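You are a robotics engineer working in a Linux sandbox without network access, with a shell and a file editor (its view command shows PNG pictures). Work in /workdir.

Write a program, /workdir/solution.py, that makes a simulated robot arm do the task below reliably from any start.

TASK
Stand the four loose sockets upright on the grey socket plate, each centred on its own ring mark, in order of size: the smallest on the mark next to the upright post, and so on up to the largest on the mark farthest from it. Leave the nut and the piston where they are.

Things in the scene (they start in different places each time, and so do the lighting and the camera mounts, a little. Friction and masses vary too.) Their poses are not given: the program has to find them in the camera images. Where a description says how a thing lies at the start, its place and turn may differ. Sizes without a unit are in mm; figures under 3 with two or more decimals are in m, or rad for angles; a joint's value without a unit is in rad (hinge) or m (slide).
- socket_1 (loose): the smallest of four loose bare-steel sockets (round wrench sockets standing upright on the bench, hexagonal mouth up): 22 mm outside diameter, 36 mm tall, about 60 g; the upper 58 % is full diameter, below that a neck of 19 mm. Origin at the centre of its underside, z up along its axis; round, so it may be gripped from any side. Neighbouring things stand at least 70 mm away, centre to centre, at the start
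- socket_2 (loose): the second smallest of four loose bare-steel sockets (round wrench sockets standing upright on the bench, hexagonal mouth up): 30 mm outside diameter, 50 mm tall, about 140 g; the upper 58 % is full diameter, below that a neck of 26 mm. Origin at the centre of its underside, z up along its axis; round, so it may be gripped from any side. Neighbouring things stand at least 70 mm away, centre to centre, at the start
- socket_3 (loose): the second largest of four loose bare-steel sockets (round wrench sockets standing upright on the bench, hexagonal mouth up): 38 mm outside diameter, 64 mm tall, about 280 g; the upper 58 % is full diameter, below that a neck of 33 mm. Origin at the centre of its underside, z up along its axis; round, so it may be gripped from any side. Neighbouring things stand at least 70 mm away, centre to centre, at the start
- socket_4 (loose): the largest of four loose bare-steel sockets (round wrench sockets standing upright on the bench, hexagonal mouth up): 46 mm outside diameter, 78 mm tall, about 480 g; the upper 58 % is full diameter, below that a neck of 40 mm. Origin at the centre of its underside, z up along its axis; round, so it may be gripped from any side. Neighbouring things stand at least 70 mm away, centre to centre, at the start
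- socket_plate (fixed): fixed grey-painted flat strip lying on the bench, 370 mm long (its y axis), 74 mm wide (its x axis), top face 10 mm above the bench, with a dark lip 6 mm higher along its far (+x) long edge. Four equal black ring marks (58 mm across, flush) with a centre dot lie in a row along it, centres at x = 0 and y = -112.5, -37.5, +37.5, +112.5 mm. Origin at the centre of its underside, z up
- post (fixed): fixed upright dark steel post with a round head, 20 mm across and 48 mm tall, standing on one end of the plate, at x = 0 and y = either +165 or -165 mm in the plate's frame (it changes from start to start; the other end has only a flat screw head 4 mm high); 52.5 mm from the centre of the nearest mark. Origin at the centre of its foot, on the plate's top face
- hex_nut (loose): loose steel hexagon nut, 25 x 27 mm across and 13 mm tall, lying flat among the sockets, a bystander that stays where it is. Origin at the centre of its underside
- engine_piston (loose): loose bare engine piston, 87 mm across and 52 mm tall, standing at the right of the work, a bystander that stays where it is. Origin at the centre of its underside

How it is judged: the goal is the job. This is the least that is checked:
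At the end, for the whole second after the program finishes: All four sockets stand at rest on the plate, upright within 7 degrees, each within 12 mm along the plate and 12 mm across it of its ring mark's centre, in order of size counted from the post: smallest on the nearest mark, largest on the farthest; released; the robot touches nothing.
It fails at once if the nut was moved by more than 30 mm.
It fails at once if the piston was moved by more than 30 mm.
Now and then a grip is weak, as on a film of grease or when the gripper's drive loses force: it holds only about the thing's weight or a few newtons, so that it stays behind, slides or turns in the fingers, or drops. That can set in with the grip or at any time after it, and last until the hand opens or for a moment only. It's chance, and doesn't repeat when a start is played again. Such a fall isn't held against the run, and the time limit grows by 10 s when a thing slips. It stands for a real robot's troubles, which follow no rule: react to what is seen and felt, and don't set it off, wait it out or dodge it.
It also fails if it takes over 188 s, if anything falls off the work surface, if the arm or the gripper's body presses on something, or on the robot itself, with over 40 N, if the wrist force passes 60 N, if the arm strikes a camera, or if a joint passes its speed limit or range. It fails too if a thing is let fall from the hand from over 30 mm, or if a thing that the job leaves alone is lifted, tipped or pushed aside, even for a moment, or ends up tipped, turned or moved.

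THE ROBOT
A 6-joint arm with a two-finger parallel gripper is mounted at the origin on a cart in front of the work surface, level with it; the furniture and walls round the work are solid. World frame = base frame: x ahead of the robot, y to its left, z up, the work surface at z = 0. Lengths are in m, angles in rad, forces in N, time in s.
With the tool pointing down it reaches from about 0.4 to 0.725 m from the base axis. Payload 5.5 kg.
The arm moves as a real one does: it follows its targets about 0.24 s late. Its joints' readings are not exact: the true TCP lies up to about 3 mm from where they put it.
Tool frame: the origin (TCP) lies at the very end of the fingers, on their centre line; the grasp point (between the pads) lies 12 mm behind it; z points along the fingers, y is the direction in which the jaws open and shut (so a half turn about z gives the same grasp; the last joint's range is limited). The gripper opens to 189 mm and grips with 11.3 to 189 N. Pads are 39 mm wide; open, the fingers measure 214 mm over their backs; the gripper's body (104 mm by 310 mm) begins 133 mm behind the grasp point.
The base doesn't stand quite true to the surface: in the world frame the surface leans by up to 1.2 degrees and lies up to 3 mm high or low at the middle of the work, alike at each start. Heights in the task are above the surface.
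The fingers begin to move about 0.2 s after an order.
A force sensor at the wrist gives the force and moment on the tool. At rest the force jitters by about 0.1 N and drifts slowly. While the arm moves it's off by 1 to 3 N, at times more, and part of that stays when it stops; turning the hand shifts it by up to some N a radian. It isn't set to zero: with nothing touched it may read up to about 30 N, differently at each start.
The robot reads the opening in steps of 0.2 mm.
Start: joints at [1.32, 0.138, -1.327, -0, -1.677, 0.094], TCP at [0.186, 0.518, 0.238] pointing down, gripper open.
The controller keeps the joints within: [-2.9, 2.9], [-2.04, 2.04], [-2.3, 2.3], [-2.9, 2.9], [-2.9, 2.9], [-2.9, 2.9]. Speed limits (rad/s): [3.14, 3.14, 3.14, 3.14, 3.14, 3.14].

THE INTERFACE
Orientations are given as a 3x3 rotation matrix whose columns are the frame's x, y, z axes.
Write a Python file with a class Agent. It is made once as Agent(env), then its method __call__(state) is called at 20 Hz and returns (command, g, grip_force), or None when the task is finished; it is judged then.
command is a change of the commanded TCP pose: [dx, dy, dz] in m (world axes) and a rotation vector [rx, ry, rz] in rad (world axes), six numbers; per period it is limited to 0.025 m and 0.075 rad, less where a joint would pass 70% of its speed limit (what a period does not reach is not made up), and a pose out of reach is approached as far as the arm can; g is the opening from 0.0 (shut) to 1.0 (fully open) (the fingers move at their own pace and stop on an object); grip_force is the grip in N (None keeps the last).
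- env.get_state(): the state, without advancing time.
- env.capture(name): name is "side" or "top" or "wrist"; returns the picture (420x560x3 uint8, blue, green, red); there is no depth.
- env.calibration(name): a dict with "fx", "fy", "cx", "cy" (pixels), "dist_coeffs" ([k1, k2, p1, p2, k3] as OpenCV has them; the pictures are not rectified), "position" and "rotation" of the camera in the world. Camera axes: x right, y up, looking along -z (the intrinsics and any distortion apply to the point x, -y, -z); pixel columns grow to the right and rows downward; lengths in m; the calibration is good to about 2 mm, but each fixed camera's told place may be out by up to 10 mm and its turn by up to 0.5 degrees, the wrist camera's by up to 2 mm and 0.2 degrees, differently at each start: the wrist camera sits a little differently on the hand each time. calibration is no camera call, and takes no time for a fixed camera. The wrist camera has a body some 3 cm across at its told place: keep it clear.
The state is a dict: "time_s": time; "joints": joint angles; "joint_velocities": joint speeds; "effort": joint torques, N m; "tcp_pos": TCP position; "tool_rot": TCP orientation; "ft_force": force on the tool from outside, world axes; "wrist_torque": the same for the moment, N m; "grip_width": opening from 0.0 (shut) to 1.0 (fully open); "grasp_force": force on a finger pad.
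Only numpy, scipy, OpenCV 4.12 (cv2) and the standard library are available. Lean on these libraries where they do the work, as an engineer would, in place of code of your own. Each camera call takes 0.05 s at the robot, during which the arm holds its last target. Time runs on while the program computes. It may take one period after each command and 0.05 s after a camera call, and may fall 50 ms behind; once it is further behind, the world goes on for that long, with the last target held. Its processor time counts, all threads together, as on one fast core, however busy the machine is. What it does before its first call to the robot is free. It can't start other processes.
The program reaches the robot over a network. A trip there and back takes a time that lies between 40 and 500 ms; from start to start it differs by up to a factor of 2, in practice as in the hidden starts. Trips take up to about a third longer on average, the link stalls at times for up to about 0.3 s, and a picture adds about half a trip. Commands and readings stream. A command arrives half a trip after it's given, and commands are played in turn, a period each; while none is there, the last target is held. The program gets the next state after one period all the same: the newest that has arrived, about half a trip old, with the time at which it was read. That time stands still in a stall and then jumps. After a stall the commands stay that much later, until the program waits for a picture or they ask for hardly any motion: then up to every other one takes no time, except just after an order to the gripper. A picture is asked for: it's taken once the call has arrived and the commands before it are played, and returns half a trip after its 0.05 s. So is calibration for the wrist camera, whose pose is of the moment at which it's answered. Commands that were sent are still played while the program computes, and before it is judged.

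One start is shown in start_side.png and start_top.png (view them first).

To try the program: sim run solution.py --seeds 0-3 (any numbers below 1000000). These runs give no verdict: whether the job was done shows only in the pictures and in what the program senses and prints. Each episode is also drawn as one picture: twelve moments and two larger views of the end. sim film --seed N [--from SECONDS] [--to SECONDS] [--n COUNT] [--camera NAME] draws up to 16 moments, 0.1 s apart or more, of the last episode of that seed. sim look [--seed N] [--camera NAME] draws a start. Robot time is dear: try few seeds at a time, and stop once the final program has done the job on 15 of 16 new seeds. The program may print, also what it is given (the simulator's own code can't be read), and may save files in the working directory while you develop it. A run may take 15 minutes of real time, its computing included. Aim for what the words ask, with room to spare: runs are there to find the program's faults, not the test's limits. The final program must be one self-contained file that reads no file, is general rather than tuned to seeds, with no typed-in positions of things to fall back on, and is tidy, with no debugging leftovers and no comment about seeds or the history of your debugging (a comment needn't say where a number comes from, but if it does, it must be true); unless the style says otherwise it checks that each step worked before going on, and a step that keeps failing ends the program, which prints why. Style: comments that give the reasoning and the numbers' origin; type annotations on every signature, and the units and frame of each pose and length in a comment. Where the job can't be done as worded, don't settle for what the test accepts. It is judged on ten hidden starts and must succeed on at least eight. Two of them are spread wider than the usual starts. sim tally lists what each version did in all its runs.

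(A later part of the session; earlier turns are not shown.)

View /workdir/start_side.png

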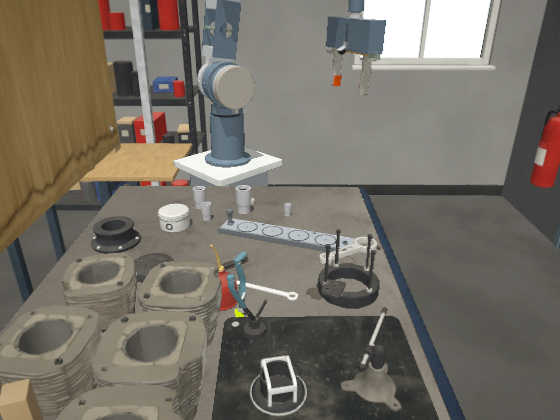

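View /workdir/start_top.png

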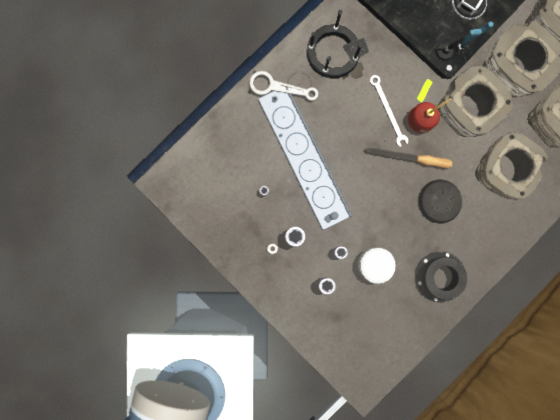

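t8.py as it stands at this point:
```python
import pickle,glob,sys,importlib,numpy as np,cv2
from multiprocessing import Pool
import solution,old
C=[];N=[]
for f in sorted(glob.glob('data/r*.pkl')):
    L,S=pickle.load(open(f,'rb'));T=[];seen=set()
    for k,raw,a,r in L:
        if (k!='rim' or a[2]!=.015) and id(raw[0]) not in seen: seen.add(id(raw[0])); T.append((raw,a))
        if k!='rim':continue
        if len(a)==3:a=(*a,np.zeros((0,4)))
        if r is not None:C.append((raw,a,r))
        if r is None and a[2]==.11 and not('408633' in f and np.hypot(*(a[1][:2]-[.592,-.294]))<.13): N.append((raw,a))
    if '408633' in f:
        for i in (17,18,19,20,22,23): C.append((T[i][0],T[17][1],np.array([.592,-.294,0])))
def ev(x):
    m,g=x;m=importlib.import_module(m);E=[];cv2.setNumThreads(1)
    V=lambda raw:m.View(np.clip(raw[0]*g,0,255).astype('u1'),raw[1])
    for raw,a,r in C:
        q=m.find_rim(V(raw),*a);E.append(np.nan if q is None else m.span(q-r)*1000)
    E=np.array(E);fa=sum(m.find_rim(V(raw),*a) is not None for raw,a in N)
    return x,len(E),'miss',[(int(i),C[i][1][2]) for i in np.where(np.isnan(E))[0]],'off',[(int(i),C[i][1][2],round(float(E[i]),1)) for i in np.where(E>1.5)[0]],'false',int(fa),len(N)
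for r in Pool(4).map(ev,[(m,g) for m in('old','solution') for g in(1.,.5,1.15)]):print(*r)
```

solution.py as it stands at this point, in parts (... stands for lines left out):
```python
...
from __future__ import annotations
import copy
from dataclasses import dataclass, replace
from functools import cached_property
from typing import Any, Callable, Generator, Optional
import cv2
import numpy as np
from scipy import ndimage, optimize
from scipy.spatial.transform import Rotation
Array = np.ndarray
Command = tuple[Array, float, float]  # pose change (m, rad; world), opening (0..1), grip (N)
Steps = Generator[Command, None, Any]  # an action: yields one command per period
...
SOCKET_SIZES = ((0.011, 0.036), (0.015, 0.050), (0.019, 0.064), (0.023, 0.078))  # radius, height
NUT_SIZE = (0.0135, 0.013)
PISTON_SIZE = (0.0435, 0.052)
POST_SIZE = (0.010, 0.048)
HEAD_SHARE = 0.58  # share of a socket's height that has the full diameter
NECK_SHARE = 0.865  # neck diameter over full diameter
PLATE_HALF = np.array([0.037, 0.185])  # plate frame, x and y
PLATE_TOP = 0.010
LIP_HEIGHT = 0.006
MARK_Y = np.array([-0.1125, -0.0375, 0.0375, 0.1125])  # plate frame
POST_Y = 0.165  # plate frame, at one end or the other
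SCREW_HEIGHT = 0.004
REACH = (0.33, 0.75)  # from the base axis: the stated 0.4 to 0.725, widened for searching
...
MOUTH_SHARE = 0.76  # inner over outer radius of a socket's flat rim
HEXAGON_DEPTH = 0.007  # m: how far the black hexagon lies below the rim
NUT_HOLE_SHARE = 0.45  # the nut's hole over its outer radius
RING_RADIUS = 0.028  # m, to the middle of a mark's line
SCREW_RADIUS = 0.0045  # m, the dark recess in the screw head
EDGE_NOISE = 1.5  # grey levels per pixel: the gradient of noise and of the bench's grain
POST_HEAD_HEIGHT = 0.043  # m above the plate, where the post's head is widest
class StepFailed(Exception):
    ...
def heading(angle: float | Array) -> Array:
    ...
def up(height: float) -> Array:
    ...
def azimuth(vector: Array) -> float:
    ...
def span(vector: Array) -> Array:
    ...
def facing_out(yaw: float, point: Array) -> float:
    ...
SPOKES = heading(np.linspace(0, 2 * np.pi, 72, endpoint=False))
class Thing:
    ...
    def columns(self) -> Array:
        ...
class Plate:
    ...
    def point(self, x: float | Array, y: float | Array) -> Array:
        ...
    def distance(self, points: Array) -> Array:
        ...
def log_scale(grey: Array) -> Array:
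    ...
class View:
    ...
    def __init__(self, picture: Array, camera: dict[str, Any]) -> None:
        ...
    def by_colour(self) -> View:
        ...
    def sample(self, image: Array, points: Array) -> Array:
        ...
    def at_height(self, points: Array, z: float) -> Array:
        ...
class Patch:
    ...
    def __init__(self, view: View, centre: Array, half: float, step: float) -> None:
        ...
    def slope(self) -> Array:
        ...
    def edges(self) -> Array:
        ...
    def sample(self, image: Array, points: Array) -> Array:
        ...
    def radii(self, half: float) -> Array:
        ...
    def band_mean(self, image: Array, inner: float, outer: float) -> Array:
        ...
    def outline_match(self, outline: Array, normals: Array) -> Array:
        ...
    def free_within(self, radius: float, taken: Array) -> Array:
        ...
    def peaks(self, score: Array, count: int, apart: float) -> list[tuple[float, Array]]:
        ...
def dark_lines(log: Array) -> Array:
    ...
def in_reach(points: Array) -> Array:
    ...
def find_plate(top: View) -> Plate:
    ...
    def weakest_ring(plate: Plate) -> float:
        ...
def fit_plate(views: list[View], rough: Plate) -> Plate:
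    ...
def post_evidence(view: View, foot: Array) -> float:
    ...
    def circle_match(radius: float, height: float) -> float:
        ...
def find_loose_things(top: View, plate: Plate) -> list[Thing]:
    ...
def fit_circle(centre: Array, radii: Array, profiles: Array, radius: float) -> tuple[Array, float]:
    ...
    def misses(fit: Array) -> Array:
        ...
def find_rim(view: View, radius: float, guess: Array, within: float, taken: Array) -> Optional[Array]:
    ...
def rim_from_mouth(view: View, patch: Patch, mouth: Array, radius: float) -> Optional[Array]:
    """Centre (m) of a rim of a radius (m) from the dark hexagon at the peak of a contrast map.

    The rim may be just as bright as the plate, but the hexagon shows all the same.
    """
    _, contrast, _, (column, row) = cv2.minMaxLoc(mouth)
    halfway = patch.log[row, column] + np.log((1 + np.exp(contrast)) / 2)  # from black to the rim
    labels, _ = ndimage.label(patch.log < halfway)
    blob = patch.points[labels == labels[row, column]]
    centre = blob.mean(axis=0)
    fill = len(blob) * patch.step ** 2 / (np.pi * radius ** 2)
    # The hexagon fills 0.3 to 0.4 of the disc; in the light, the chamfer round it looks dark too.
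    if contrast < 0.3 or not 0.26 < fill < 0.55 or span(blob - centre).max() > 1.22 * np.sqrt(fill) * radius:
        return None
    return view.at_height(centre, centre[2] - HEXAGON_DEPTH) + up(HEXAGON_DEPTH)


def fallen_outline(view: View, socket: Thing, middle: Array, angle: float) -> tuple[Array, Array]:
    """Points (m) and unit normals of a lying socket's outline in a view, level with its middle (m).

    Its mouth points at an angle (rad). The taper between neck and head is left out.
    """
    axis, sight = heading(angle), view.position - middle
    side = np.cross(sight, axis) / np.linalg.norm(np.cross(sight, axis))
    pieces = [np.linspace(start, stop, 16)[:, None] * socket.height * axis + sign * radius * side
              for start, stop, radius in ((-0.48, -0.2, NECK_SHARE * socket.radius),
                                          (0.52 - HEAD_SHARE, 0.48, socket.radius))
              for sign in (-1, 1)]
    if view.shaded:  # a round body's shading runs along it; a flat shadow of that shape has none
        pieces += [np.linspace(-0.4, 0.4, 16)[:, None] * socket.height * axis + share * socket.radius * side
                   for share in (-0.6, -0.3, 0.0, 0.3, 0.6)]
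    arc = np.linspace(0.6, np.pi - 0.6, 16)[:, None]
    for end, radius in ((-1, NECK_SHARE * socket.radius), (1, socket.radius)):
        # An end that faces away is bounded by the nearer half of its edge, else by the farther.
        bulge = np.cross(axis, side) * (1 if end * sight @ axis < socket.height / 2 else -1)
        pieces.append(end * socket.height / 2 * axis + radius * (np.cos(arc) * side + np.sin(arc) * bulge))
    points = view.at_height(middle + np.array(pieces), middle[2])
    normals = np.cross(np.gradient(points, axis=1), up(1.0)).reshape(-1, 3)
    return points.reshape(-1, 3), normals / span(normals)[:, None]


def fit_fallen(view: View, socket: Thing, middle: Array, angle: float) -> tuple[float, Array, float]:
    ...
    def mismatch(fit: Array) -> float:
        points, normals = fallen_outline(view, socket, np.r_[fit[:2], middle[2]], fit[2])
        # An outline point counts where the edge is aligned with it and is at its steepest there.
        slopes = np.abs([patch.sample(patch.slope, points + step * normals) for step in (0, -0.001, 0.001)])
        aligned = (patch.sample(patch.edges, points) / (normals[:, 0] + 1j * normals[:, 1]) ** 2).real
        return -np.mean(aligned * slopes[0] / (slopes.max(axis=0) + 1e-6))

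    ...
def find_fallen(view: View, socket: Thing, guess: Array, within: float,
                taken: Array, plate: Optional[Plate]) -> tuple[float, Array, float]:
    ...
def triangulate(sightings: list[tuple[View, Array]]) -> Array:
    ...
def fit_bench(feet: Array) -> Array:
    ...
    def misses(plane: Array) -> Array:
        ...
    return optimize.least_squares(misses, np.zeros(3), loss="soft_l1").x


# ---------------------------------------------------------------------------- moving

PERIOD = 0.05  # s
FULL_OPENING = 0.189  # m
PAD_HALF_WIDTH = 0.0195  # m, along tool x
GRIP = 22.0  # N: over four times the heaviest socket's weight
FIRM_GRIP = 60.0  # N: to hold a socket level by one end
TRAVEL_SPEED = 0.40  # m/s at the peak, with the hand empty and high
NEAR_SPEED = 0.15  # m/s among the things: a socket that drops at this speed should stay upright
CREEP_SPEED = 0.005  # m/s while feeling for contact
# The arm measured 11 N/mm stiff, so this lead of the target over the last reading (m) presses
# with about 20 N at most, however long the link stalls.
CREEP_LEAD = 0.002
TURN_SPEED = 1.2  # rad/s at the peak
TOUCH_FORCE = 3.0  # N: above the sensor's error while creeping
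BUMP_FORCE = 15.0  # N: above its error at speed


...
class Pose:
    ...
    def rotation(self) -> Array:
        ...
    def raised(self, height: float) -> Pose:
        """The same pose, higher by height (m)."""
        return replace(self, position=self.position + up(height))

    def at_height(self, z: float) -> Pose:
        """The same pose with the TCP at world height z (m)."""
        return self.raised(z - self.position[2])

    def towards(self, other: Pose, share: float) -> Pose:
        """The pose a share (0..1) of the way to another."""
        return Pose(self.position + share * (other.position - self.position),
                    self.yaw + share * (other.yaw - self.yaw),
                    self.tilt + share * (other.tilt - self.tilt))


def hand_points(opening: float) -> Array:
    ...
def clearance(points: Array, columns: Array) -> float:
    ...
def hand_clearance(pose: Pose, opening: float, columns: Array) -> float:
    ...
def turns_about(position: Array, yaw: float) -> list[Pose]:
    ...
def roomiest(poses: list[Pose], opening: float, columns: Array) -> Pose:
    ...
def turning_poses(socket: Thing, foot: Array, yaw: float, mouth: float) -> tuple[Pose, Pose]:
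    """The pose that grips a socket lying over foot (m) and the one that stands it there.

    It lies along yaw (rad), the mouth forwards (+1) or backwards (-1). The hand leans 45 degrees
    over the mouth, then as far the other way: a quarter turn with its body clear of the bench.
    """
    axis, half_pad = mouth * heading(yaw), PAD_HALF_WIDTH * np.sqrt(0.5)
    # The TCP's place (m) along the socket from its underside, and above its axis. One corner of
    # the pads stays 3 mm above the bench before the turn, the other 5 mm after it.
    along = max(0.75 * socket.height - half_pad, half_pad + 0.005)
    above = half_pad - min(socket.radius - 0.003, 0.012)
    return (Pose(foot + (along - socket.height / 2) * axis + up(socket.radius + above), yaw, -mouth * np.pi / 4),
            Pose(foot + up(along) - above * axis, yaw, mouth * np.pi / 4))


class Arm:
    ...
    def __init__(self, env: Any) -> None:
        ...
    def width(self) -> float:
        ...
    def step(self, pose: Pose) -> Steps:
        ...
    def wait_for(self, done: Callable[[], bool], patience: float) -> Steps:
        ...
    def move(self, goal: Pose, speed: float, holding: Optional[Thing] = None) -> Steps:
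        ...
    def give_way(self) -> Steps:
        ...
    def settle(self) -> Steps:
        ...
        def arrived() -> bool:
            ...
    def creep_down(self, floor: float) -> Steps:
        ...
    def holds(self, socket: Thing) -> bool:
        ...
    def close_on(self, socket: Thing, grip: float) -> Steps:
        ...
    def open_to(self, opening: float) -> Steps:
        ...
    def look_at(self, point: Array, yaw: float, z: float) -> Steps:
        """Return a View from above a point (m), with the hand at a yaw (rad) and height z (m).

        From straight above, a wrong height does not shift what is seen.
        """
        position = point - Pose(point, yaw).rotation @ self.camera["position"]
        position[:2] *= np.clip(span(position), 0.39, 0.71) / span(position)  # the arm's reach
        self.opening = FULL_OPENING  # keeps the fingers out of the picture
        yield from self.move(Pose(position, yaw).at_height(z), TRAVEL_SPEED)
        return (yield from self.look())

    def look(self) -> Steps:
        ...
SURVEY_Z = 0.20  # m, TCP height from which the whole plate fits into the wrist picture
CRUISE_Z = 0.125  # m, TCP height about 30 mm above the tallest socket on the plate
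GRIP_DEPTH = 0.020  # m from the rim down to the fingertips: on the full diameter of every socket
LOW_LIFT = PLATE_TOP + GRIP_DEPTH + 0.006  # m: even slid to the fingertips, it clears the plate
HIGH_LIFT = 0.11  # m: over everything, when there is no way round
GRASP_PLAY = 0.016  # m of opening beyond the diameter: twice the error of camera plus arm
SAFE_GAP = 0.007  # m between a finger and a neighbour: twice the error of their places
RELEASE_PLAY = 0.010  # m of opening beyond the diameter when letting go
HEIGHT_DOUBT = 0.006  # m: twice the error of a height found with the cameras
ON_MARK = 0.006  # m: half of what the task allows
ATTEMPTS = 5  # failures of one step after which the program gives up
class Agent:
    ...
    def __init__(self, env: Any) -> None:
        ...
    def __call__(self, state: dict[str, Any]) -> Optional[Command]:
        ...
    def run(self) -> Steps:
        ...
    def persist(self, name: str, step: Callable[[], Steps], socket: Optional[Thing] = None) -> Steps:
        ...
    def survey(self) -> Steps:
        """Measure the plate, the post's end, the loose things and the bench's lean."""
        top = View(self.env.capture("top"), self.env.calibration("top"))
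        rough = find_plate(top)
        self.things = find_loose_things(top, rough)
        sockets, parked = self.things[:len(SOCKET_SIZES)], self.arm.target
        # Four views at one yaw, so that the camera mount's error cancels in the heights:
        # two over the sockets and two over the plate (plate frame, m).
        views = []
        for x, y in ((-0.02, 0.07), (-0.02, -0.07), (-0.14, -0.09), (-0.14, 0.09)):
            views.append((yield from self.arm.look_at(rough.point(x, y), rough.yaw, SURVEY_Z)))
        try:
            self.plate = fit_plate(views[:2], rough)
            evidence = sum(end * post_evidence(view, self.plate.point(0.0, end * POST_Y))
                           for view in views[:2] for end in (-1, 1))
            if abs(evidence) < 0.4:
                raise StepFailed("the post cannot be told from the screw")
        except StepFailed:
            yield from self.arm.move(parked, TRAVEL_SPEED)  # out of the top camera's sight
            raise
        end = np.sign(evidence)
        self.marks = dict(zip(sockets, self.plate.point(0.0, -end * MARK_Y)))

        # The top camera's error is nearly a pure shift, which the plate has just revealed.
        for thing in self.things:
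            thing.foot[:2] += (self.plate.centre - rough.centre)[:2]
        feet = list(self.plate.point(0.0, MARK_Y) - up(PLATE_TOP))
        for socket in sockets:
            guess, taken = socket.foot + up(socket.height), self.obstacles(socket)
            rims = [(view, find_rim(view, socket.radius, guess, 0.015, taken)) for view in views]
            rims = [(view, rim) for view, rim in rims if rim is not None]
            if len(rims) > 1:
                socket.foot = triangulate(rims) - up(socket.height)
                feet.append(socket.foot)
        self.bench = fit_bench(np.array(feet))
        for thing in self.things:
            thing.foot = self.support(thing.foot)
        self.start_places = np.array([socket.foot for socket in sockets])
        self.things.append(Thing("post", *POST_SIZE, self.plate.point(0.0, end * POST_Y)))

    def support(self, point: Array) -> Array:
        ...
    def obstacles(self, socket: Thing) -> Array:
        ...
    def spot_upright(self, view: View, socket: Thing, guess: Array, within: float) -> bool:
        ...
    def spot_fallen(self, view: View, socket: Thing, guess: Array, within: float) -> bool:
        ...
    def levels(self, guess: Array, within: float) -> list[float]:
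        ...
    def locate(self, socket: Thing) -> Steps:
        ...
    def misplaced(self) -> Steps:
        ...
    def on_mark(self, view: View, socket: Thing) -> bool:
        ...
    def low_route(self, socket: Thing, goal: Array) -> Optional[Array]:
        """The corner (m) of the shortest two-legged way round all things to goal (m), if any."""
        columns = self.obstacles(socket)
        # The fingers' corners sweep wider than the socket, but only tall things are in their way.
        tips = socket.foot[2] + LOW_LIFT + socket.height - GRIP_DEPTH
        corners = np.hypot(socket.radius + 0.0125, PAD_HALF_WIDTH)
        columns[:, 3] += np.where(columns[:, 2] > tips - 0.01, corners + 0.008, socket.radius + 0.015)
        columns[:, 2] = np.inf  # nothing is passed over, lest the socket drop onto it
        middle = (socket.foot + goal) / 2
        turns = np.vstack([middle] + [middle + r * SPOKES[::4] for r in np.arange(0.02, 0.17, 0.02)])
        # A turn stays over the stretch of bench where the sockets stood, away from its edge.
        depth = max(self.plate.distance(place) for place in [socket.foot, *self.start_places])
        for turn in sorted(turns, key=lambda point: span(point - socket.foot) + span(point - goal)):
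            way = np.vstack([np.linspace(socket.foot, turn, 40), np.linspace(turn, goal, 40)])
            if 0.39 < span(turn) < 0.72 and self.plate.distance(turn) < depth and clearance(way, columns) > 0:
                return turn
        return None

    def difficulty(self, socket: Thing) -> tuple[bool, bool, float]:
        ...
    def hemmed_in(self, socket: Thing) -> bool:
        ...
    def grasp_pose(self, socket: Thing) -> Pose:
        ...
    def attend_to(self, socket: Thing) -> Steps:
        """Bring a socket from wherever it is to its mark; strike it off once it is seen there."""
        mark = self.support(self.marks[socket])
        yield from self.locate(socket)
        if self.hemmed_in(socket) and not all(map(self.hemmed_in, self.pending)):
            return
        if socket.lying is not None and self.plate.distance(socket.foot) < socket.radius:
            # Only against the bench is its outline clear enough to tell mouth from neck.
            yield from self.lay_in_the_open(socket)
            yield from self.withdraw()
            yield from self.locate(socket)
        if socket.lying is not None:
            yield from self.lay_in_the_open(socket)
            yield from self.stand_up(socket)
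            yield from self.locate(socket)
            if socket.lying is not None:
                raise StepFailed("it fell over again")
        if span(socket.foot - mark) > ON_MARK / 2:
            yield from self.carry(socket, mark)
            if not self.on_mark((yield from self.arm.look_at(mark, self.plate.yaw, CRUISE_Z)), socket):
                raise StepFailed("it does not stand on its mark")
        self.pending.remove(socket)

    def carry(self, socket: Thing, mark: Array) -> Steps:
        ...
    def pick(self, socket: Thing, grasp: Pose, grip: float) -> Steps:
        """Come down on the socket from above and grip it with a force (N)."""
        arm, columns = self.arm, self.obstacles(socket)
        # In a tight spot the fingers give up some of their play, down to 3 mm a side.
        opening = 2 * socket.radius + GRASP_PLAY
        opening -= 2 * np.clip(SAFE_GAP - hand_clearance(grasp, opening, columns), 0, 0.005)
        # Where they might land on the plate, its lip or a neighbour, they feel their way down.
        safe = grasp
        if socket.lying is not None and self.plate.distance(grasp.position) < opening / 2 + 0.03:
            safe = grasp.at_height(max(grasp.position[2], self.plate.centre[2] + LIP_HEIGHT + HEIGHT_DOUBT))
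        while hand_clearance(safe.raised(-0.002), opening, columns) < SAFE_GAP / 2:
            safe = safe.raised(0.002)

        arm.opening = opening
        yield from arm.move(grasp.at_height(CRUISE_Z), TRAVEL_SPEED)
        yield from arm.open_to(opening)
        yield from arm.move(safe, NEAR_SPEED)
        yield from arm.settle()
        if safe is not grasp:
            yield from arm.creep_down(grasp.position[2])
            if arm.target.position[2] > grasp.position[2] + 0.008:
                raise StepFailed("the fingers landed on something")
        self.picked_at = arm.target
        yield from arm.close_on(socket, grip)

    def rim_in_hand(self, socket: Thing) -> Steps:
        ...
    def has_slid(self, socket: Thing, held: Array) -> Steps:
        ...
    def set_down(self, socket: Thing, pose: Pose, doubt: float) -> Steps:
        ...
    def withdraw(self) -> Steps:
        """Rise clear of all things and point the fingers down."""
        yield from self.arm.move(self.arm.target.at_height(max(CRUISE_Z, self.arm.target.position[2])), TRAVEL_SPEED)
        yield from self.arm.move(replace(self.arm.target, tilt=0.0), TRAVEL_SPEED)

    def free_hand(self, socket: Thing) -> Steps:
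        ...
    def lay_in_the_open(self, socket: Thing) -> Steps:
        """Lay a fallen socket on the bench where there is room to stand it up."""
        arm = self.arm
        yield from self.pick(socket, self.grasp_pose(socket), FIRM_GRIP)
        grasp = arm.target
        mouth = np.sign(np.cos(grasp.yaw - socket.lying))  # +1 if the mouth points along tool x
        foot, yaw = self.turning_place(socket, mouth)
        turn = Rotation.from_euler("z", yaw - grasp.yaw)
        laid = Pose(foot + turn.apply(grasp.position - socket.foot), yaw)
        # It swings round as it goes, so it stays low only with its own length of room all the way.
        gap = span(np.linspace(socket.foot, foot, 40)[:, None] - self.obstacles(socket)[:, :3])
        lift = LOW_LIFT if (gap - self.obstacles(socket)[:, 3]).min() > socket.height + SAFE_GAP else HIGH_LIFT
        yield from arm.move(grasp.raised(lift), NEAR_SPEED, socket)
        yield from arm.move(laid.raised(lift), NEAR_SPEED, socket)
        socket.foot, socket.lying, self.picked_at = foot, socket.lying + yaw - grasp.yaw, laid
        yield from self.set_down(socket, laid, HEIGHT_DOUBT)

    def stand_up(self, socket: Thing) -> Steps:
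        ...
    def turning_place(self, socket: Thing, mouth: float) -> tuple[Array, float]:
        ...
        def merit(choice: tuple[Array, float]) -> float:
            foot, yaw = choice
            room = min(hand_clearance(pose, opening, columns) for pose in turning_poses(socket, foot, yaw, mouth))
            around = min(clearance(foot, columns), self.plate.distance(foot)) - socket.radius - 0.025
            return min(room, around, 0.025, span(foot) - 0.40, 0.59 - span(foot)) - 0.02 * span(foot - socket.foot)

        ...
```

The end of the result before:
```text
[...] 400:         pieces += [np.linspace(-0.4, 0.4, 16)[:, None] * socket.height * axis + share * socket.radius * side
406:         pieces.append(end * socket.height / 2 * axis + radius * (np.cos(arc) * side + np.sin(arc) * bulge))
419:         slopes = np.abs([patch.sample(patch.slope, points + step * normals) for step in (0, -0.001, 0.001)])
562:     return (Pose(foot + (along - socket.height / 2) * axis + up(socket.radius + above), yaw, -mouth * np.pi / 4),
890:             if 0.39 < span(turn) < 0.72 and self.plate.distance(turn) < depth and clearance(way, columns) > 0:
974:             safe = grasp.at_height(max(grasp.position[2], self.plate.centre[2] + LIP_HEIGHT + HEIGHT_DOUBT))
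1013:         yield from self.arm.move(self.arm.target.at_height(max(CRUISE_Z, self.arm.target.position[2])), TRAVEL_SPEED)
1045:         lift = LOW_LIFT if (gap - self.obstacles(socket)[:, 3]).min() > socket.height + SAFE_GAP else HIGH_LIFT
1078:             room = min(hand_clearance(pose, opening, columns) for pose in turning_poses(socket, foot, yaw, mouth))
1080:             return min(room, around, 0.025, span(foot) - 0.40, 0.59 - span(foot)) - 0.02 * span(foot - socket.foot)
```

```bash
cd /workdir; python3 - <<'E'
s=open('solution.py').read()
def rep(a,b):
    global s
    assert a in s,a
    s=s.replace(a,b)
rep("""    if contrast < 0.3 or not 0.26 < fill < 0.55 or span(blob - centre).max() > 1.22 * np.sqrt(fill) * radius:""","""    if contrast < 0.3 or not 0.26 < fill < 0.55 or spread > 1.22:""")
rep("    # The hexagon fills","    spread = span(blob - centre).max() / (np.sqrt(fill) * radius)  # 1.1 for a hexagon\n    # The hexagon fills")
rep("""        pieces += [np.linspace(-0.4, 0.4, 16)[:, None] * socket.height * axis + share * socket.radius * side
                   for share in (-0.6, -0.3, 0.0, 0.3, 0.6)]""","""        spine = np.linspace(-0.4, 0.4, 16)[:, None] * socket.height * axis
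        pieces += [spine + share * socket.radius * side for share in (-0.6, -0.3, 0.0, 0.3, 0.6)]""")
rep("""        pieces.append(end * socket.height / 2 * axis + radius * (np.cos(arc) * side + np.sin(arc) * bulge))""","""        edge = radius * (np.cos(arc) * side + np.sin(arc) * bulge)
        pieces.append(end * socket.height / 2 * axis + edge)""")
rep("points + step * normals) for step in","points + step * normals)\n                         for step in")
rep("""    return (Pose(foot + (along - socket.height / 2) * axis + up(socket.radius + above), yaw, -mouth * np.pi / 4),
            Pose(foot + up(along) - above * axis, yaw, mouth * np.pi / 4))""","""    before = foot + (along - socket.height / 2) * axis + up(socket.radius + above)
    after = foot + up(along) - above * axis
    return Pose(before, yaw, -mouth * np.pi / 4), Pose(after, yaw, mouth * np.pi / 4)""")
rep("""            if 0.39 < span(turn) < 0.72 and self.plate.distance(turn) < depth and clearance(way, columns) > 0:""","""            reachable = EASY_REACH[0] < span(turn) < EASY_REACH[1]
            if reachable and self.plate.distance(turn) < depth and clearance(way, columns) > 0:""")
rep("np.clip(span(position), 0.39, 0.71) / span(position)  # the arm's reach","np.clip(span(position), *EASY_REACH) / span(position)")
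rep("PAD_HALF_WIDTH = ","EASY_REACH = (0.39, 0.72)  # m from the base axis, for poses that can be chosen freely\nPAD_HALF_WIDTH = ")
rep("""            safe = grasp.at_height(max(grasp.position[2], self.plate.centre[2] + LIP_HEIGHT + HEIGHT_DOUBT))""","""            safe = grasp.at_least(self.plate.centre[2] + LIP_HEIGHT + HEIGHT_DOUBT)""")
rep("self.arm.target.at_height(max(CRUISE_Z, self.arm.target.position[2]))","self.arm.target.at_least(CRUISE_Z)")
rep("    def towards(",'''    def at_least(self, z: float) -> Pose:
        """The same pose, raised to world height z (m) if it is lower."""
        return self.at_height(max(z, self.position[2]))

    def towards(''')
rep("""        gap = span(np.linspace(socket.foot, foot, 40)[:, None] - self.obstacles(socket)[:, :3])
        lift = LOW_LIFT if (gap - self.obstacles(socket)[:, 3]).min() > socket.height + SAFE_GAP else HIGH_LIFT""","""        room = clearance(np.linspace(socket.foot, foot, 40), self.obstacles(socket))
        lift = LOW_LIFT if room > socket.height + SAFE_GAP else HIGH_LIFT""")
rep("""            room = min(hand_clearance(pose, opening, columns) for pose in turning_poses(socket, foot, yaw, mouth))""","""            poses = turning_poses(socket, foot, yaw, mouth)
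            room = min(hand_clearance(pose, opening, columns) for pose in poses)""")
rep("""            return min(room, around, 0.025, span(foot) - 0.40, 0.59 - span(foot)) - 0.02 * span(foot - socket.foot)""","""            margin = min(room, around, span(foot) - 0.40, 0.59 - span(foot))
            return min(margin, 0.025) - 0.02 * span(foot - socket.foot)  # given room, the nearest""")
rep("""# The arm measured 11 N/mm stiff, so this lead of the target over the last reading (m) presses
# with about 20 N at most, however long the link stalls.""","""# The arm measured about 11 N/mm stiff, so capping the target's lead over the last reading (m)
# keeps a touch far below the 60 N limit, however long the link stalls.""")
rep("two over the sockets and two over the plate (plate frame, m).","two over the plate, then two over the sockets (plate frame, m).")
rep("""        if self.hemmed_in(socket) and not all(map(self.hemmed_in, self.pending)):
            return
""","""        can_wait = self.plate.distance(socket.foot) > socket.radius  # it blocks no mark
        if can_wait and self.hemmed_in(socket) and not all(map(self.hemmed_in, self.pending)):
            return
""")
rep("""        """Repeat a step until it works, freeing the hand of the socket after each failure.\"\"\"""","""        \"\"\"Try a step up to ATTEMPTS times, freeing the hand of the socket after each failure.\"\"\"""")
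open('solution.py','w').write(s)
E
cat > t10.py <<'E'
import pickle,glob
from solution import *
for f in sorted(glob.glob('data/r*.pkl')):
    L,S=pickle.load(open(f,'rb'));V=[View(*l[1]) for l in L[:2]]
    yaw=azimuth(V[0].position-V[1].position)-np.pi/2;c=(V[0].position+V[1].position)/2+.02*heading(yaw);c[2]=.01
    p=fit_plate(V,Plate(c,yaw));E=[e*post_evidence(v,p.point(0.,e*POST_Y)) for v in V for e in(-1,1)];print(np.round(E,2),round(sum(E),2))
E
python3 t10.py; sim run solution.py --seeds 200-203
```

```text
seed 200: ran (106.67 s, 0.79 s of it while the program computed)
  peaks (forces smoothed over 0.04 s; joint_speed as a share of its limit): {'wrist_N': 31.64, 'joint_speed': 0.32}
  printed:
    82.6 s, socket 3: it is not seen upright between the fingers.
    Done: all four sockets stand on their marks.
seed 201: ran (94.77 s, 0.68 s of it while the program computed)
  peaks (forces smoothed over 0.04 s; joint_speed as a share of its limit): {'wrist_N': 30.1, 'joint_speed': 0.29}
  printed:
    Done: all four sockets stand on their marks.
seed 202: ran (87.88 s, 1.04 s of it while the program computed)
  peaks (forces smoothed over 0.04 s; joint_speed as a share of its limit): {'wrist_N': 25.8, 'joint_speed': 0.3}
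  printed:
    Done: all four sockets stand on their marks.
seed 203: ran (101.81 s, 0.73 s of it while the program computed)
  peaks (forces smoothed over 0.04 s; joint_speed as a share of its limit): {'wrist_N': 31.19, 'joint_speed': 0.32}
  printed:
    78.8 s, socket 3: it is not seen upright between the fingers.
    Done: all four sockets stand on their marks.
seed 200 drawn, picture: /workdir/pics/film_21_200.png
seed 201 drawn, picture: /workdir/pics/film_21_201.png
seed 202 drawn, picture: /workdir/pics/film_21_202.png
seed 203 drawn, picture: /workdir/pics/film_21_203.png
4 run
  File "<stdin>", line 46
    rep("""        """Repeat a step until it works, freeing the hand of the socket after each failure.\"\"\"""","""        \"\"\"Try a step up to ATTEMPTS times, freeing the hand of the socket after each failure.\"\"\"""")
        ^^^^^^^^^^^^^^^^^^^^
SyntaxError: invalid syntax. Perhaps you forgot a comma?
Traceback (most recent call last):
  File "/workdir/t10.py", line 4, in <module>
    L,S=pickle.load(open(f,'rb'));V=[View(*l[1]) for l in L[:2]]
        ~~~~~~~~~~~^^^^^^^^^^^^^^
ModuleNotFoundError: No module named 'program'
```

```bash
cd /workdir; python3 - <<'E'
s=open('solution.py').read()
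def rep(a,b):
    global s
    assert a in s,a
    s=s.replace(a,b)
rep("""    if contrast < 0.3 or not 0.26 < fill < 0.55 or span(blob - centre).max() > 1.22 * np.sqrt(fill) * radius:""","""    if contrast < 0.3 or not 0.26 < fill < 0.55 or spread > 1.22:""")
rep("    # The hexagon fills","    spread = span(blob - centre).max() / (np.sqrt(fill) * radius)  # 1.1 for a hexagon\n    # The hexagon fills")
rep("""        pieces += [np.linspace(-0.4, 0.4, 16)[:, None] * socket.height * axis + share * socket.radius * side
                   for share in (-0.6, -0.3, 0.0, 0.3, 0.6)]""","""        spine = np.linspace(-0.4, 0.4, 16)[:, None] * socket.height * axis
        pieces += [spine + share * socket.radius * side for share in (-0.6, -0.3, 0.0, 0.3, 0.6)]""")
rep("""        pieces.append(end * socket.height / 2 * axis + radius * (np.cos(arc) * side + np.sin(arc) * bulge))""","""        edge = radius * (np.cos(arc) * side + np.sin(arc) * bulge)
        pieces.append(end * socket.height / 2 * axis + edge)""")
rep("points + step * normals) for step in","points + step * normals)\n                         for step in")
rep("""    return (Pose(foot + (along - socket.height / 2) * axis + up(socket.radius + above), yaw, -mouth * np.pi / 4),
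            Pose(foot + up(along) - above * axis, yaw, mouth * np.pi / 4))""","""    before = foot + (along - socket.height / 2) * axis + up(socket.radius + above)
    after = foot + up(along) - above * axis
    return Pose(before, yaw, -mouth * np.pi / 4), Pose(after, yaw, mouth * np.pi / 4)""")
rep("""            if 0.39 < span(turn) < 0.72 and self.plate.distance(turn) < depth and clearance(way, columns) > 0:""","""            reachable = EASY_REACH[0] < span(turn) < EASY_REACH[1]
            if reachable and self.plate.distance(turn) < depth and clearance(way, columns) > 0:""")
rep("np.clip(span(position), 0.39, 0.71) / span(position)  # the arm's reach","np.clip(span(position), *EASY_REACH) / span(position)")
rep("PAD_HALF_WIDTH = ","EASY_REACH = (0.39, 0.72)  # m from the base axis, for poses that can be chosen freely\nPAD_HALF_WIDTH = ")
rep("""            safe = grasp.at_height(max(grasp.position[2], self.plate.centre[2] + LIP_HEIGHT + HEIGHT_DOUBT))""","""            safe = grasp.at_least(self.plate.centre[2] + LIP_HEIGHT + HEIGHT_DOUBT)""")
rep("self.arm.target.at_height(max(CRUISE_Z, self.arm.target.position[2]))","self.arm.target.at_least(CRUISE_Z)")
rep("    def towards(",'''    def at_least(self, z: float) -> Pose:
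        """The same pose, raised to world height z (m) if it is lower."""
        return self.at_height(max(z, self.position[2]))

    def towards(''')
rep("""        gap = span(np.linspace(socket.foot, foot, 40)[:, None] - self.obstacles(socket)[:, :3])
        lift = LOW_LIFT if (gap - self.obstacles(socket)[:, 3]).min() > socket.height + SAFE_GAP else HIGH_LIFT""","""        room = clearance(np.linspace(socket.foot, foot, 40), self.obstacles(socket))
        lift = LOW_LIFT if room > socket.height + SAFE_GAP else HIGH_LIFT""")
rep("""            room = min(hand_clearance(pose, opening, columns) for pose in turning_poses(socket, foot, yaw, mouth))""","""            poses = turning_poses(socket, foot, yaw, mouth)
            room = min(hand_clearance(pose, opening, columns) for pose in poses)""")
rep("""            return min(room, around, 0.025, span(foot) - 0.40, 0.59 - span(foot)) - 0.02 * span(foot - socket.foot)""","""            margin = min(room, around, span(foot) - 0.40, 0.59 - span(foot))
            return min(margin, 0.025) - 0.02 * span(foot - socket.foot)  # given room, the nearest""")
rep("""# The arm measured 11 N/mm stiff, so this lead of the target over the last reading (m) presses
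# with about 20 N at most, however long the link stalls.""","""# The arm measured about 11 N/mm stiff, so capping the target's lead over the last reading (m)
# keeps a touch far below the 60 N limit, however long the link stalls.""")
rep("two over the sockets and two over the plate (plate frame, m).","two over the plate, then two over the sockets (plate frame, m).")
rep("""        if self.hemmed_in(socket) and not all(map(self.hemmed_in, self.pending)):
""","""        can_wait = self.plate.distance(socket.foot) > socket.radius  # it blocks no mark
        if can_wait and self.hemmed_in(socket) and not all(map(self.hemmed_in, self.pending)):
""")
rep("Repeat a step until it works,","Try a step up to ATTEMPTS times,")
open('solution.py','w').write(s)
E
sed -i '1a import sys,solution; sys.modules["program"]=solution' t10.py; python3 t10.py
a=$(sim film --seed 200 --from 76 --to 86 --n 8 --camera wrist | grep -o '/workdir.*png'); b=$(sim film --seed 203 --from 72 --to 82 --n 8 --camera wrist| grep -o '/workdir.*png'); python3 -c "
import cv2,numpy as np;cv2.imwrite('m.png',np.vstack([cv2.imread('$a'),cv2.imread('$b')]))"
```

View /workdir/m.png

```text
[-0.38 -0.97 -0.44 -0.58] -2.39
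[ 0.04 -0.8  -0.42 -0.82] -2.01
[0.81 0.49 0.85 0.26] 2.4
[-0.07 -1.05 -0.2  -0.81] -2.12
[0.83 0.49 0.62 0.29] 2.23
[ 0.   -0.87 -0.33 -0.93] -2.13
[-0.16 -0.72 -0.33 -0.87] -2.08
```

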